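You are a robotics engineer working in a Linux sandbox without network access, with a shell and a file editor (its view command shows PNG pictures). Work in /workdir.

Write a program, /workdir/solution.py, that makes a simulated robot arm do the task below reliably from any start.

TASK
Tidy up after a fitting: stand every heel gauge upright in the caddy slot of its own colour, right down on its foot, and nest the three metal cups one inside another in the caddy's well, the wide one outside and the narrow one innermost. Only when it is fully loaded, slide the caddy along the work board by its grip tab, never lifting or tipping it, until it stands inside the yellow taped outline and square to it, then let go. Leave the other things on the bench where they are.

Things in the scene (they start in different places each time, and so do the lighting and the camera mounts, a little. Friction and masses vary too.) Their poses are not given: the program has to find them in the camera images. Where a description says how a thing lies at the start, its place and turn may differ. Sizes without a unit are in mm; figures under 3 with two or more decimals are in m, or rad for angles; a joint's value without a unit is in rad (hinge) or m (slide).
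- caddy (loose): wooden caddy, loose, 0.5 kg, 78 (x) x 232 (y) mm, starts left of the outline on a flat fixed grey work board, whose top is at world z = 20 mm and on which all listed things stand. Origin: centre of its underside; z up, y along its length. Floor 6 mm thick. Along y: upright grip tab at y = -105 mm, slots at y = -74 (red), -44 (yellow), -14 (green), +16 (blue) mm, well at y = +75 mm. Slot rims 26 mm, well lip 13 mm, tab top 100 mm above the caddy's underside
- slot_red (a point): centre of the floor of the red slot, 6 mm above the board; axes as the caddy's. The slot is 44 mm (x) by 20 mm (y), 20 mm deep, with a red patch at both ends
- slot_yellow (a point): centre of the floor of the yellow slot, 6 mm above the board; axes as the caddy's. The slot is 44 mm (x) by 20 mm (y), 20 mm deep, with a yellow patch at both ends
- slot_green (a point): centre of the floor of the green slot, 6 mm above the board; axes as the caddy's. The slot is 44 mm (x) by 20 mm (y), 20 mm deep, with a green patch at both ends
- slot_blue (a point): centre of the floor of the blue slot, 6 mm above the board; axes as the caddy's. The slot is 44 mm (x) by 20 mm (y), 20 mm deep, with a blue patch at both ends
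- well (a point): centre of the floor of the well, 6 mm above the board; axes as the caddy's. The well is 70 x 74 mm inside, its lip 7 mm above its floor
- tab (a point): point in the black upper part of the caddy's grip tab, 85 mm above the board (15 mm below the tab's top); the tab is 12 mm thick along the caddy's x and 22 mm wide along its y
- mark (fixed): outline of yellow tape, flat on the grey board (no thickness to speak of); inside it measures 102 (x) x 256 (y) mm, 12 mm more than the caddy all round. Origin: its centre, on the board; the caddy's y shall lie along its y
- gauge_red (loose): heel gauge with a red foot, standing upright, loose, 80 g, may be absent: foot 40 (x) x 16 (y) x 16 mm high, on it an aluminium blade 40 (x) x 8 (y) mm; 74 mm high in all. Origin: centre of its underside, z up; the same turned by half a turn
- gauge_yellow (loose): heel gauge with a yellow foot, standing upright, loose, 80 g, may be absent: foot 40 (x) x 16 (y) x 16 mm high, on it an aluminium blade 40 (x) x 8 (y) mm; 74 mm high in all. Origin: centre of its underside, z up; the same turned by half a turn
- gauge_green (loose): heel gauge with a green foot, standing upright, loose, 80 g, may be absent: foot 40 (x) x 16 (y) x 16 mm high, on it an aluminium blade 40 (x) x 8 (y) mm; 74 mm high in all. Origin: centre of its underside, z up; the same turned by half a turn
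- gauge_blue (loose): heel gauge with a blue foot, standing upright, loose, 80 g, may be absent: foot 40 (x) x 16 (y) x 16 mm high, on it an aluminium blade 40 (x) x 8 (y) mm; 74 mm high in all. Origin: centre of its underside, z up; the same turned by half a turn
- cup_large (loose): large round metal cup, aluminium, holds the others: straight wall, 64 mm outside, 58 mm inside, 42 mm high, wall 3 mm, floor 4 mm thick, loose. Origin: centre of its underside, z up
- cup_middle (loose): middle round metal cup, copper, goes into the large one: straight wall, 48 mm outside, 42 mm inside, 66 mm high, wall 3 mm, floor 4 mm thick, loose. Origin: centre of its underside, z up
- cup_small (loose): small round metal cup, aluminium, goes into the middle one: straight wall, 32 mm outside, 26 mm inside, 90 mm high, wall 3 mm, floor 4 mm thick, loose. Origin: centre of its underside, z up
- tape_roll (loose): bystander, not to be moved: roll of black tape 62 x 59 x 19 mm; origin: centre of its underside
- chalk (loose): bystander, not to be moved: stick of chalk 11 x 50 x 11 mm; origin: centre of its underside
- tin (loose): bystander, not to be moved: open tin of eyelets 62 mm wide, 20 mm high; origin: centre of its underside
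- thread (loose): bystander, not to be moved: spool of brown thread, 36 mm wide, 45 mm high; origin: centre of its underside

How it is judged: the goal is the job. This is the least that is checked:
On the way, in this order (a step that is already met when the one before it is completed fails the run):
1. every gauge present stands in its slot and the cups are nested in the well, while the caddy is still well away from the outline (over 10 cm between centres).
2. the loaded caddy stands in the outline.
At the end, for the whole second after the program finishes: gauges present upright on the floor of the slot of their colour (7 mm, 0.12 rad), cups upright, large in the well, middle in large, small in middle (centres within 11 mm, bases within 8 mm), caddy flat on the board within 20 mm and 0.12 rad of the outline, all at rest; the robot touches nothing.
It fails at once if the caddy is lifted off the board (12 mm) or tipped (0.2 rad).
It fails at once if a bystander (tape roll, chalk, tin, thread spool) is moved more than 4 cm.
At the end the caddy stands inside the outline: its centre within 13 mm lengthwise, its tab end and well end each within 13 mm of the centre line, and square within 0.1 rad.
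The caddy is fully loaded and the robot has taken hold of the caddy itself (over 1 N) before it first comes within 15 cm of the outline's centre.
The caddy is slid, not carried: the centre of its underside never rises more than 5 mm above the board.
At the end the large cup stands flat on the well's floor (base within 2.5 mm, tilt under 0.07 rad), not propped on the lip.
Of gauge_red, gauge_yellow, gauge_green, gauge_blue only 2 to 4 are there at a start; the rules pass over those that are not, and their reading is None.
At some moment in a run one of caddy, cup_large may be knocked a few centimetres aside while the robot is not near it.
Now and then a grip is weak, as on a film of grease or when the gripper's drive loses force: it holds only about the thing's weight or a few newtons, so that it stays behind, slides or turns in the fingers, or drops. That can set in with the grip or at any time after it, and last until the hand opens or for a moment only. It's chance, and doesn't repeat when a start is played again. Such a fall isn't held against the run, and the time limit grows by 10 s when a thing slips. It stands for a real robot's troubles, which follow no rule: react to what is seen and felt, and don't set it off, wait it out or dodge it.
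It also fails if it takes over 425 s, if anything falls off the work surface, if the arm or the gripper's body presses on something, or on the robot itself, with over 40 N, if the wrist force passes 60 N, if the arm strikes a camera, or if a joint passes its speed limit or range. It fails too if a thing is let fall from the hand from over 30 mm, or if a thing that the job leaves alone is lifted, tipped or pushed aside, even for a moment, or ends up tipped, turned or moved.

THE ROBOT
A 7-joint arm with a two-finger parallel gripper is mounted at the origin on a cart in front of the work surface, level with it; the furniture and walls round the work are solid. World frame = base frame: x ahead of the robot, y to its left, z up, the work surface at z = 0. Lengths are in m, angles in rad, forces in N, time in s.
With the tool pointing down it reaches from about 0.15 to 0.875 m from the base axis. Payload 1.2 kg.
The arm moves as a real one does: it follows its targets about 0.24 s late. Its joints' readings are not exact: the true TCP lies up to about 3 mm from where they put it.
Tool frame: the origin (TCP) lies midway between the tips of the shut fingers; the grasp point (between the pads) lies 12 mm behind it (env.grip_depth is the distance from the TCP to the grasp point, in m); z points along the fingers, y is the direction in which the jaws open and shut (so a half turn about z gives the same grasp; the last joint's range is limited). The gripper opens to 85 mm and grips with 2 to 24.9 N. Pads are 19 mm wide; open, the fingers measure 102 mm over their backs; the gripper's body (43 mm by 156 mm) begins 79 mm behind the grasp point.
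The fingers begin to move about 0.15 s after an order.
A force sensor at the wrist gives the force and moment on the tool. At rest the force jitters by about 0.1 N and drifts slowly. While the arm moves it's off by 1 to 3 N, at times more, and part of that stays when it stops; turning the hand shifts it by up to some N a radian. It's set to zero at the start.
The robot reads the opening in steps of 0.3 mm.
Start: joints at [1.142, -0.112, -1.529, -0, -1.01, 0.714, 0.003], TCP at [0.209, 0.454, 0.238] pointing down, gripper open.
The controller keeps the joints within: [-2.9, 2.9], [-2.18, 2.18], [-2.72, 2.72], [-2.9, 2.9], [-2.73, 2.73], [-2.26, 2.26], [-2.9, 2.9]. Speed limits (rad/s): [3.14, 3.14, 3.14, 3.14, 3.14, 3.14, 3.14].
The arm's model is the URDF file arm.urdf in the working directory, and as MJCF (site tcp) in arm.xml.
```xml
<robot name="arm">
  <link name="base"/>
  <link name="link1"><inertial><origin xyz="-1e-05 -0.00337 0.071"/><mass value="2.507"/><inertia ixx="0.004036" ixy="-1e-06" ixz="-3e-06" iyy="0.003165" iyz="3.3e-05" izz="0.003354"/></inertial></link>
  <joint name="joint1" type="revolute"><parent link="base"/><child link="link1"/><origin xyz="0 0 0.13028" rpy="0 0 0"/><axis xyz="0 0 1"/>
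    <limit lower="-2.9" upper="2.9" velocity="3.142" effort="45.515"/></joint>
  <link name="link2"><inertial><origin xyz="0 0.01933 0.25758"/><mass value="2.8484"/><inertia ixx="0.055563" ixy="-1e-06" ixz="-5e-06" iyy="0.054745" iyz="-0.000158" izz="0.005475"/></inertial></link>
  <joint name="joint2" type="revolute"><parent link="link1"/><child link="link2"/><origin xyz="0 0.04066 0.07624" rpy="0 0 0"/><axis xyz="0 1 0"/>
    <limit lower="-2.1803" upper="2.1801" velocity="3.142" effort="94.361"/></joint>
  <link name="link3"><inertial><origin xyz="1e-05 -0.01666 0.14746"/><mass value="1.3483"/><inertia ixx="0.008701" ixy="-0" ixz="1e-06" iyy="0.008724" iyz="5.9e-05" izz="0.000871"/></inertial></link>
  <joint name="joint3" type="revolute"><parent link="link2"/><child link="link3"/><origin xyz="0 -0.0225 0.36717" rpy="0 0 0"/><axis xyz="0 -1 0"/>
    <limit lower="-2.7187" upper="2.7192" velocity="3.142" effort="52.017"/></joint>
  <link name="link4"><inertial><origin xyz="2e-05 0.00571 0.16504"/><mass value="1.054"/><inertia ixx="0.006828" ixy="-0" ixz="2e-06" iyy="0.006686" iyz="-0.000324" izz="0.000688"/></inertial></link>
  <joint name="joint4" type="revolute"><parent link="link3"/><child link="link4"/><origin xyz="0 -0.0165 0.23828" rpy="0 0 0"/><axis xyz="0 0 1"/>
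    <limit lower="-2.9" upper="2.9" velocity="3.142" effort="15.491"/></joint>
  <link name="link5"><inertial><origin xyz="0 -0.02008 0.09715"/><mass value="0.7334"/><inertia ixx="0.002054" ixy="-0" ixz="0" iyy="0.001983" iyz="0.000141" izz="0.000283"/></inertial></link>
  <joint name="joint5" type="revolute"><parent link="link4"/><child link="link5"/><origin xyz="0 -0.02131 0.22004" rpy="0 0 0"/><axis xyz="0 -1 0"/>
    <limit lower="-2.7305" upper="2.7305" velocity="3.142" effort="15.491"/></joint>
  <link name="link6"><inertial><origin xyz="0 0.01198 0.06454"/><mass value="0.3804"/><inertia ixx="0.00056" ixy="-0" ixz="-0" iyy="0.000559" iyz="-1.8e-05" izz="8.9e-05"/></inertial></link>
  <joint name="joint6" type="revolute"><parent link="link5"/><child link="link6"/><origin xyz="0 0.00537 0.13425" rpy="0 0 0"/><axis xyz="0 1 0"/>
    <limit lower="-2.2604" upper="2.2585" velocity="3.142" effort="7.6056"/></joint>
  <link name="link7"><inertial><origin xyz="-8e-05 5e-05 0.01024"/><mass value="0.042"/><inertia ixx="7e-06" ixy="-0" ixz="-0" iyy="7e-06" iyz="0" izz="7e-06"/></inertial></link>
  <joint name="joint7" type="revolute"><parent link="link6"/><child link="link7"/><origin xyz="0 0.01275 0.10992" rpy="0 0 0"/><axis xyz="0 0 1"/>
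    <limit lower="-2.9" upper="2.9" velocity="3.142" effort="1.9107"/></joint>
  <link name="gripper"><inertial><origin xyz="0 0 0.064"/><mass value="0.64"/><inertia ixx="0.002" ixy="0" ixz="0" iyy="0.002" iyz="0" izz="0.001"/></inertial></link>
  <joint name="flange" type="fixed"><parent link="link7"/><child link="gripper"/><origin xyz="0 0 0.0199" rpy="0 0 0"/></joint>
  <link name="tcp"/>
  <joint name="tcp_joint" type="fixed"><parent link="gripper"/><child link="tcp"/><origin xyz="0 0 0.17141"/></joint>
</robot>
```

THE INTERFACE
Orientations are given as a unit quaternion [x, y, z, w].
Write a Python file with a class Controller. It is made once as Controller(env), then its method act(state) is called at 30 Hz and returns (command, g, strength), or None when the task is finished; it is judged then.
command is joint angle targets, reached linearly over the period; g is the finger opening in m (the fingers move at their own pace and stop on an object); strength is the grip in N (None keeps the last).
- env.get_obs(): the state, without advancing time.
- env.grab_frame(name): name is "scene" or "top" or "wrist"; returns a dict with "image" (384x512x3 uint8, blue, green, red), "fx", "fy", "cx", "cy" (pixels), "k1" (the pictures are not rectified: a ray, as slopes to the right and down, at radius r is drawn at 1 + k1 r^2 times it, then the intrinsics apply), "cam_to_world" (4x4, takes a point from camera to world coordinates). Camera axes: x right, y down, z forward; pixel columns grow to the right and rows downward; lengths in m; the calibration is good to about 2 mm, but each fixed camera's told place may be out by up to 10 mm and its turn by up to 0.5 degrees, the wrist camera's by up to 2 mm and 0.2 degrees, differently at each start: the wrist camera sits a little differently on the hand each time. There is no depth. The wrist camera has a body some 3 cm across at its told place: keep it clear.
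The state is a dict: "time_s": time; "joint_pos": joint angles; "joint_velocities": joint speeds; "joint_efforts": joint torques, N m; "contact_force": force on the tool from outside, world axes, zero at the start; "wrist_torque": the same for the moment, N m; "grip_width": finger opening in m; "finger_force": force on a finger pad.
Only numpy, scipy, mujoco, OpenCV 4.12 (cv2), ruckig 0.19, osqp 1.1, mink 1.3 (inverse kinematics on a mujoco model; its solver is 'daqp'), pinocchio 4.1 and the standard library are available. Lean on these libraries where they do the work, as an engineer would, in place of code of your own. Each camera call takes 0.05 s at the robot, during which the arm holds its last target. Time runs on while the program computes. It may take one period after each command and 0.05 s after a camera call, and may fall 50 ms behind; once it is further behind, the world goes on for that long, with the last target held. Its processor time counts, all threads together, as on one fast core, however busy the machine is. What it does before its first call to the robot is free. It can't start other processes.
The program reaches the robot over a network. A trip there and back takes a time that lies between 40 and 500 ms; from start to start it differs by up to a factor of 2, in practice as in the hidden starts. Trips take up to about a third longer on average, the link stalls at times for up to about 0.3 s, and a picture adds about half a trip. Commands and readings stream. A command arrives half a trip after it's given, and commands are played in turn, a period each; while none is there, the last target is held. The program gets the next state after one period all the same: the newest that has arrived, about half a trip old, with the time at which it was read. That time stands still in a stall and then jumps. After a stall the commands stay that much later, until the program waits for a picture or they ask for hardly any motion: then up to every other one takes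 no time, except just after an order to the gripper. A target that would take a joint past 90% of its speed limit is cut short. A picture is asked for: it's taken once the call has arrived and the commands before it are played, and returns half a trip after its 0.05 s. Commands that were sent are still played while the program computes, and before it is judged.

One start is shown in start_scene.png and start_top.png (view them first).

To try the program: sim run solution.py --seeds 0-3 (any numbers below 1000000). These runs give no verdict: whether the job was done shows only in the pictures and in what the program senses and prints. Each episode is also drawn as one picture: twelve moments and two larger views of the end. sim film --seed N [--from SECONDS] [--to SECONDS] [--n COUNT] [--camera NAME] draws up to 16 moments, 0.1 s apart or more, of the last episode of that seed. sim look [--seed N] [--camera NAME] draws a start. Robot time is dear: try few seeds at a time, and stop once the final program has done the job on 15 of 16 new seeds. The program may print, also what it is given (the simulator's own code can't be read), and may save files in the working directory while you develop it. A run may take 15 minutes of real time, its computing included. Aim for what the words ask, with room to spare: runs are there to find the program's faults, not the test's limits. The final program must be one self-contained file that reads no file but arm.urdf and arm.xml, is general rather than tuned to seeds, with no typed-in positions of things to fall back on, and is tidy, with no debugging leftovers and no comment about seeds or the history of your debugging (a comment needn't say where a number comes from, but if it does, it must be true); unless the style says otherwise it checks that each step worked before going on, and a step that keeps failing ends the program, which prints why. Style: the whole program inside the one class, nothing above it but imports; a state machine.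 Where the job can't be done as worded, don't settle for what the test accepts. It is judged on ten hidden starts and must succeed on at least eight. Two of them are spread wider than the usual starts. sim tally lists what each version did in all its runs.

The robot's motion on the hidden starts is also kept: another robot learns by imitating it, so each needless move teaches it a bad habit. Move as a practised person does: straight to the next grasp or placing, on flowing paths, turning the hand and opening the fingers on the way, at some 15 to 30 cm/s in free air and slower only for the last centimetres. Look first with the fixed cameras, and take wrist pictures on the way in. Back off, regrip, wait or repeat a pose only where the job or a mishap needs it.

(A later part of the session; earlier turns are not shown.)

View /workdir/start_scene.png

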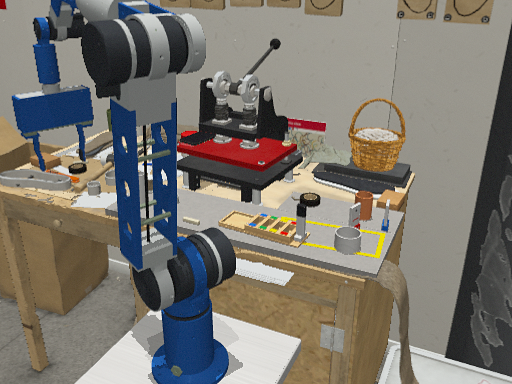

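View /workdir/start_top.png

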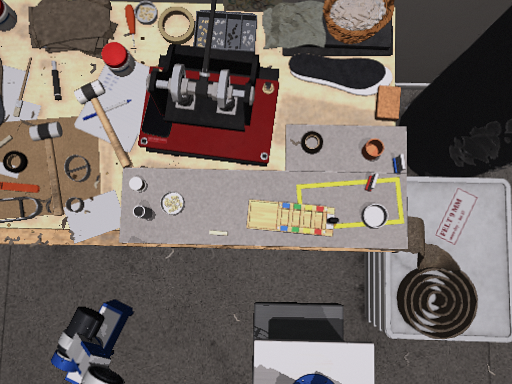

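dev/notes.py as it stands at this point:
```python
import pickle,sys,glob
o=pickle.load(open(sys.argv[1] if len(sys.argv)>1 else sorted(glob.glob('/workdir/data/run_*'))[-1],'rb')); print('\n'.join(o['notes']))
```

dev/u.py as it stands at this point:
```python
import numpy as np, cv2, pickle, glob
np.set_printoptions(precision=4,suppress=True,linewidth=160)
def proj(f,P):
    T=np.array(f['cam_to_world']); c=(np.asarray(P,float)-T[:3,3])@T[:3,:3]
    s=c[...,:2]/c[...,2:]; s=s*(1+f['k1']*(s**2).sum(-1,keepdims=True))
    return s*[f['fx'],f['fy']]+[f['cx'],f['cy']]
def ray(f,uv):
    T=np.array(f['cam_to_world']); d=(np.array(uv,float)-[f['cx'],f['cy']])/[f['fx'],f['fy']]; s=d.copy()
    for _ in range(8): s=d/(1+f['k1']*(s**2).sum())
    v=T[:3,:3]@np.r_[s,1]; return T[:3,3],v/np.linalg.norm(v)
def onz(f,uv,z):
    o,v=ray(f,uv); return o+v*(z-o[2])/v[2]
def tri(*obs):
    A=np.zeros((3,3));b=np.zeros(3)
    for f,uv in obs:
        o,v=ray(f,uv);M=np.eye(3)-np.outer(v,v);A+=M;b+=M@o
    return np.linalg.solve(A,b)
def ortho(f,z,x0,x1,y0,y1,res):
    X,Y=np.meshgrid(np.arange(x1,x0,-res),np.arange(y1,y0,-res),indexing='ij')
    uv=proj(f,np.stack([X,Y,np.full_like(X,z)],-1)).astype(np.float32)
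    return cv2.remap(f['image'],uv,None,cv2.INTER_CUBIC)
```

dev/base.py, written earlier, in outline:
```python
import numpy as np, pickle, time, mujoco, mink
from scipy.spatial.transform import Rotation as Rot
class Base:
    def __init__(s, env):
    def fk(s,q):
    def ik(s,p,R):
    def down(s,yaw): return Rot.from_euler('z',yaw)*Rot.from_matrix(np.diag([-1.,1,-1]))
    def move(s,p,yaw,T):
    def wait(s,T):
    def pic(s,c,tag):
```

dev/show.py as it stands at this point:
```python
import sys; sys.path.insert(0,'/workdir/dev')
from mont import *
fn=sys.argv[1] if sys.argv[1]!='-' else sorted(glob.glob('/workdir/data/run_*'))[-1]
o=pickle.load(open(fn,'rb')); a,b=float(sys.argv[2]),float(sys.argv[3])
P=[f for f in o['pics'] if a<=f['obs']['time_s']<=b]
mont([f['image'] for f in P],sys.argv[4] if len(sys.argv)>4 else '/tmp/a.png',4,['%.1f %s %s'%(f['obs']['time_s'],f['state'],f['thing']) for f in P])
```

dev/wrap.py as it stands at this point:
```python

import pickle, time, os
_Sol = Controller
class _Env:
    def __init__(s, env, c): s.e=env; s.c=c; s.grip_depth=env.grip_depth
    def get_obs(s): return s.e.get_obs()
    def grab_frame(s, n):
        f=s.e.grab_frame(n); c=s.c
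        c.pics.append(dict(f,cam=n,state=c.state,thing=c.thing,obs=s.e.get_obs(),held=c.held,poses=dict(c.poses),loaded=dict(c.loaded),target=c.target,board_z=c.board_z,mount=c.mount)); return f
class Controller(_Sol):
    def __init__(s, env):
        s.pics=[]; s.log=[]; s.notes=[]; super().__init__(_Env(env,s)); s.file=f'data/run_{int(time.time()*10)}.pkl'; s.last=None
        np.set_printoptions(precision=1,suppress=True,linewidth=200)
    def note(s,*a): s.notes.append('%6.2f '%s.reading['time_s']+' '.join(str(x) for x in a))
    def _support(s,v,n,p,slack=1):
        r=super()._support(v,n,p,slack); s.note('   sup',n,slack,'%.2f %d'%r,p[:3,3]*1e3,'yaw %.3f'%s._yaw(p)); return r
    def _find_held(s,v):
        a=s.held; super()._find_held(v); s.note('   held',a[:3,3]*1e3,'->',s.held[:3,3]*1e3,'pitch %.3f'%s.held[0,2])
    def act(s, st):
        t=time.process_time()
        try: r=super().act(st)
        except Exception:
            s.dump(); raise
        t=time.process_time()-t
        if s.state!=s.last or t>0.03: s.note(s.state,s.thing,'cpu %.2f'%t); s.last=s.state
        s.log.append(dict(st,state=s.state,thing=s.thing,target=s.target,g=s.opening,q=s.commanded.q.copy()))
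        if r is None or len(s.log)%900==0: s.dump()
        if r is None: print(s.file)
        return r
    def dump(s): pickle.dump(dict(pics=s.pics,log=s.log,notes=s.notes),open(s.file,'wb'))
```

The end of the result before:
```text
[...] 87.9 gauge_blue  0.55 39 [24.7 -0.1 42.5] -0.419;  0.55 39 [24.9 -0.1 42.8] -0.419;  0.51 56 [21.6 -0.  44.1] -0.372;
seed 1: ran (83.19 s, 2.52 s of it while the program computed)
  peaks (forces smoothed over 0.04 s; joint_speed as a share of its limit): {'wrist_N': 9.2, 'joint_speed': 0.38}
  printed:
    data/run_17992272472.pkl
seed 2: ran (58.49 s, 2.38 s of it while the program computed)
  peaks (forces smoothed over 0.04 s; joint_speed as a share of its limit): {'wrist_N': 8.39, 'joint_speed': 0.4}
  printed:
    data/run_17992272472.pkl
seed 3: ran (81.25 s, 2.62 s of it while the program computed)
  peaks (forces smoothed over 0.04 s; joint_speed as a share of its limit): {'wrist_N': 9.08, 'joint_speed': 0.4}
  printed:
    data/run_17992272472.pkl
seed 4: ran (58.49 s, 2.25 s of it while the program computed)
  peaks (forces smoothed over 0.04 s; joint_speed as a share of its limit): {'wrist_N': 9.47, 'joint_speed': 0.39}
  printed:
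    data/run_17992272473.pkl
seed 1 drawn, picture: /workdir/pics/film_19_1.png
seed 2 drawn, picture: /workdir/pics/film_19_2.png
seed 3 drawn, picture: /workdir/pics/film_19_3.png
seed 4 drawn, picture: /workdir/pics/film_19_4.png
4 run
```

```bash
cd /workdir; sed -i "s/run_{int(time.time()\*10)}.pkl/run_{int(time.time())}_{os.urandom(2).hex()}.pkl/" dev/wrap.py; python dev/notes.py | grep -v " 0 0\.[0-9]* "; python - <<'E'
import cv2,numpy as np
ims=[cv2.imread(f'/workdir/pics/film_19_{s}.png')[675:] for s in (1,2,3,4)]
cv2.imwrite('/tmp/a.png',cv2.resize(np.vstack([np.hstack(ims[:2]),np.hstack(ims[2:])]),None,fx=0.83,fy=0.83,interpolation=cv2.INTER_AREA))
E
```

View /tmp/a.png

```text
  0.00 survey None cpu 1.29
  2.37 reach cup_large cpu 0.01
  5.89    sup cup_large 1 0.97 164 [671.6 -42.   15.6] yaw -0.000
  5.89 grasp cup_large cpu 0.05
  7.36 carry cup_large cpu 0.01
  9.76    held [ 0.  0. 25.] -> [-0.1  0.9 24.3] pitch 0.000
  9.76    sup caddy 1 0.96 416 [455.8 129.5  18.2] yaw -0.025
  9.76 seat cup_large cpu 0.16
 12.47 reach cup_middle cpu 0.00
 14.95    sup cup_middle 1 0.98 117 [ 441.2 -108.6   16.1] yaw 0.000
 14.95 grasp cup_middle cpu 0.05
 16.44 carry cup_middle cpu 0.00
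 19.00    held [ 0.  0. 45.] -> [ 0.3  1.  45. ] pitch 0.000
 19.00    sup caddy 1 0.95 494 [456.  129.5  18. ] yaw -0.024
 19.00 seat cup_middle cpu 0.15
 21.93 reach cup_small cpu 0.00
 24.54    sup cup_small 1 0.93 101 [ 516.6 -160.5   15.9] yaw -0.000
 24.54 grasp cup_small cpu 0.05
 26.01 carry cup_small cpu 0.01
 28.54    held [ 0.  0. 69.] -> [ 0.9  0.8 69.9] pitch 0.000
 28.54    sup caddy 1 0.92 530 [455.9 129.4  18. ] yaw -0.023
 28.54 seat cup_small cpu 0.15
 31.73 reach gauge_yellow cpu 0.00
 33.63    sup gauge_yellow 1 0.93 147 [544.1 328.9  18.1] yaw -0.211
 33.63 grasp gauge_yellow cpu 0.05
 35.10 carry gauge_yellow cpu 0.00
 37.78    held [-0.  0. 51.] -> [ 1.3  0.6 51. ] pitch 0.000
 37.78    sup caddy 1 0.96 438 [456.  130.   17.3] yaw -0.027
 37.78 seat gauge_yellow cpu 0.15
 39.79 reach gauge_green cpu 0.00
 41.89    sup gauge_green 1 0.95 132 [526.1 -64.3  17.4] yaw 0.299
 41.89 grasp gauge_green cpu 0.08
 43.47 carry gauge_green cpu 0.00
 45.66    held [-0.  0. 51.] -> [ 0.1  0.5 51. ] pitch 0.000
 45.66    sup caddy 1 0.95 448 [456.  129.8  17.4] yaw -0.024
 45.66 seat gauge_green cpu 0.16
 48.03 reach_tab caddy cpu 0.00
 50.43    sup caddy 1 0.87 277 [456.9 129.3  16.9] yaw -0.027
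 50.43 grasp_tab caddy cpu 0.08
 52.03 slide caddy cpu 0.00
 55.14    sup caddy 1 0.83 216 [ 505.3 -101.5   17.5] yaw -0.067
 55.14 leave caddy cpu 0.11
 56.94 done caddy cpu 0.00
```

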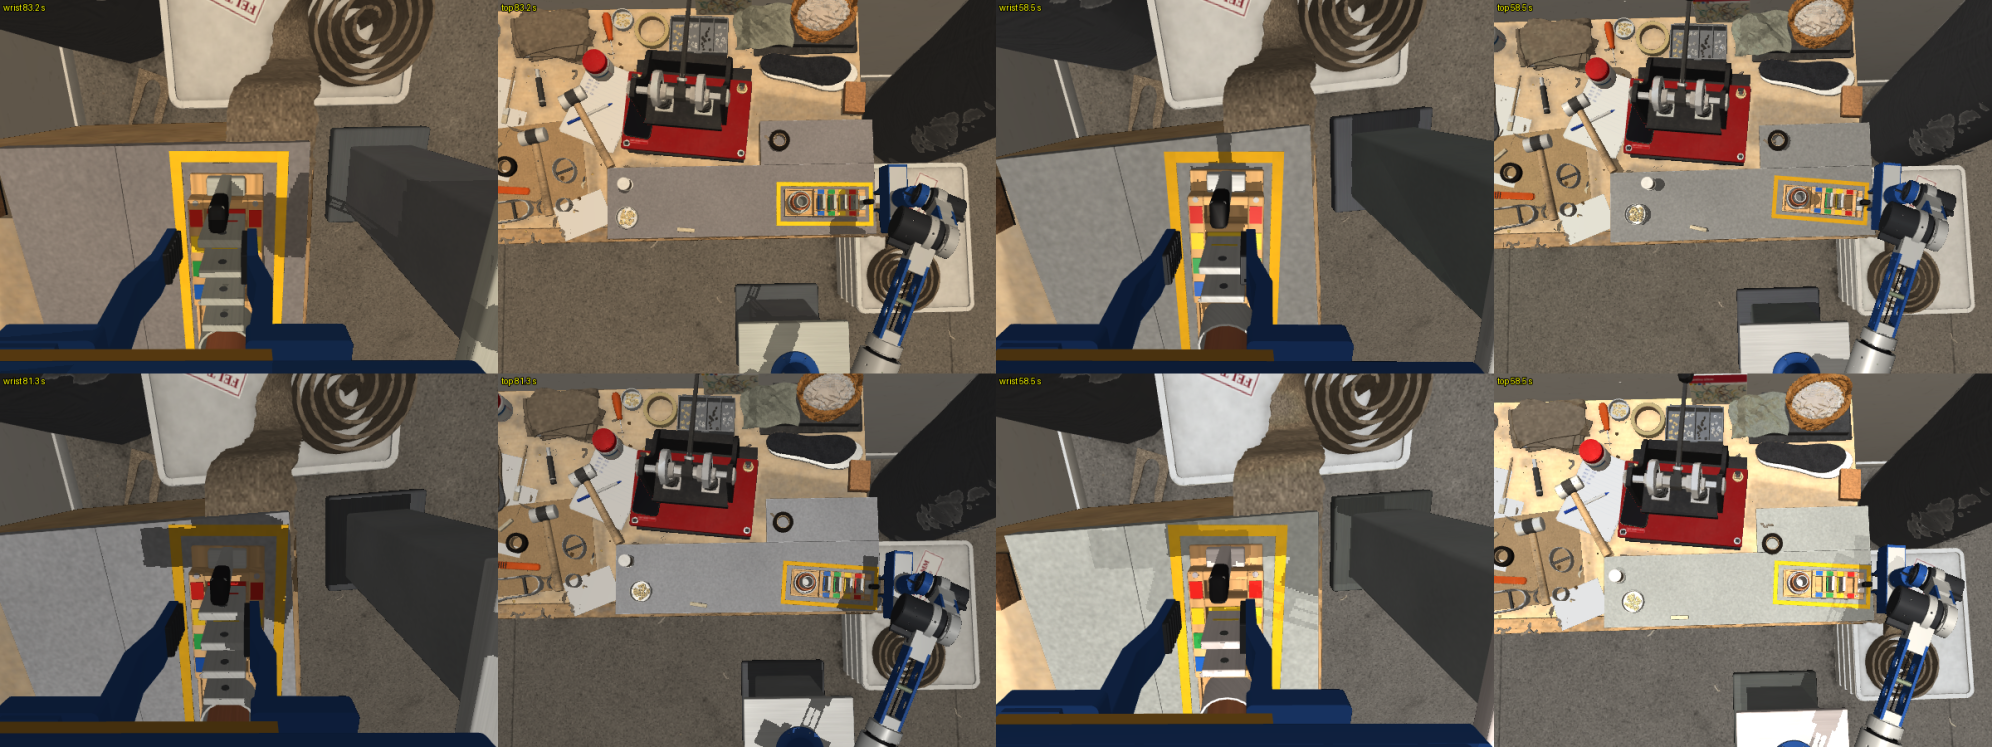

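```bash
cd /workdir; cat > dev/stats.py <<'E'
import sys; sys.path.insert(0,'/workdir/dev')
from u import *
from base import Base
import itertools
B=Base(None); np.set_printoptions(precision=1,suppress=True)
for fn in sys.argv[1:]:
    o=pickle.load(open(fn,'rb')); L=o['log']; print(fn)
    for (st,th),g in itertools.groupby(L,lambda l:(l['state'],l['thing'])):
        g=list(g); T=np.array([B.fk(l['joint_pos']) for l in g]); P=T[:,:3,3]; F=np.array([l['contact_force'] for l in g])
        if st=='seat':
            tg=g[-1]['target']; e={"cup_large": 0.007, "cup_middle": 0.038, "cup_small": 0.062}.get(th, 0.020); d={"cup_large": 0.025, "cup_middle": 0.045, "cup_small": 0.069}.get(th, 0.051)
            foot=P+T[:,:3,2]*d; tf=tg[:3,3]+tg[:3,2]*d
            i=np.argmax(P[:,2]<tg[2,3]+0.0015+e); j=np.argmax((F[:,2]-F[0,2]>2)&(P[:,2]<tg[2,3]+.006))
            print('  %-13s entry err'%th,(foot[i]-tf)[:2]*1e3,'contact %.1f above final target; max Fz %.1f; dur %.1f'%((P[j,2]-tg[2,3])*1e3,(F[:,2]-F[0,2]).max(),g[-1]['time_s']-g[0]['time_s']))
        if st=='slide': print('  slide F',(F[len(F)//2:len(F)//2+15]-F[0]).mean(0),'z range',(P[:,2].min()-P[0,2])*1e3,(P[:,2].max()-P[0,2])*1e3)
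E
python dev/stats.py data/run_1799227247*; cat > dev/plot.py <<'E'
import sys; sys.path.insert(0,'/workdir/dev')
from u import *
from base import Base
B=Base(None); o=pickle.load(open(sys.argv[1],'rb')); L=o['log']
t=np.array([l['time_s'] for l in L]); P=np.array([B.fk(l['joint_pos'])[:3,3] for l in L]); im=np.full((1150,1900,3),255,np.uint8)
col={'reach':(255,0,0),'grasp':(0,160,0),'carry':(0,0,255),'seat':(200,0,200),'slide':(0,150,200)}
v=np.linalg.norm(P[3:]-P[:-3],axis=1)/np.maximum(t[3:]-t[:-3],1e-2)
for i in range(1,len(L)):
    c=col.get(L[i]['state'],(0,0,0))
    f=lambda p:(int((0.55-p[1])*2200),int(620-p[2]*2200)); cv2.line(im,f(P[i-1]),f(P[i]),c,1)
    g=lambda i:(int(t[i]/t[-1]*1890),int(1130-v[i-3]*1100))
    if i>3: cv2.line(im,g(i-1),g(i),c,1)
for s in (0,.1,.2,.3): cv2.line(im,(0,int(1130-s*1100)),(1900,int(1130-s*1100)),(200,200,200))
cv2.imwrite('/tmp/a.png',im); print('still share',np.sum(np.diff(t)[2:][v<0.01])/t[-1])
E
python dev/plot.py data/run_17992272473.pkl
```

View /tmp/a.png

```text
data/run_17992272472.pkl
  cup_large     entry err [ 0.2 -0.9] contact 1.9 above final target; max Fz 7.2; dur 3.6
  cup_middle    entry err [-0.4  0.3] contact 2.4 above final target; max Fz 5.4; dur 3.7
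  cup_small     entry err [0.  0.1] contact 2.2 above final target; max Fz 2.8; dur 3.9
  gauge_red     entry err [0.2 0. ] contact 2.3 above final target; max Fz 7.0; dur 3.3
  gauge_yellow  entry err [ 0.1 -0. ] contact 2.4 above final target; max Fz 6.8; dur 3.1
  gauge_green   entry err [0.1 0.1] contact 1.9 above final target; max Fz 7.7; dur 3.1
  gauge_blue    entry err [0.1 0.3] contact 3.3 above final target; max Fz 6.3; dur 3.2
  slide F [1.7 3.5 5.2] z range -0.05812084602260792 0.03324874976345926
data/run_17992272473.pkl
  cup_large     entry err [ 0.3 -1.1] contact 2.0 above final target; max Fz 5.7; dur 3.1
  cup_middle    entry err [-0.5  0.3] contact 2.0 above final target; max Fz 7.4; dur 3.3
  cup_small     entry err [-0.2  0.5] contact 0.9 above final target; max Fz 4.2; dur 3.5
  gauge_yellow  entry err [-0.1 -0. ] contact 2.7 above final target; max Fz 9.1; dur 2.6
  gauge_green   entry err [ 0.2 -0. ] contact 1.7 above final target; max Fz 6.0; dur 2.8
  slide F [-1.3  3.6  4.6] z range -0.06342538327883118 0.011293075733137536
still share 0.2840589585488316
```

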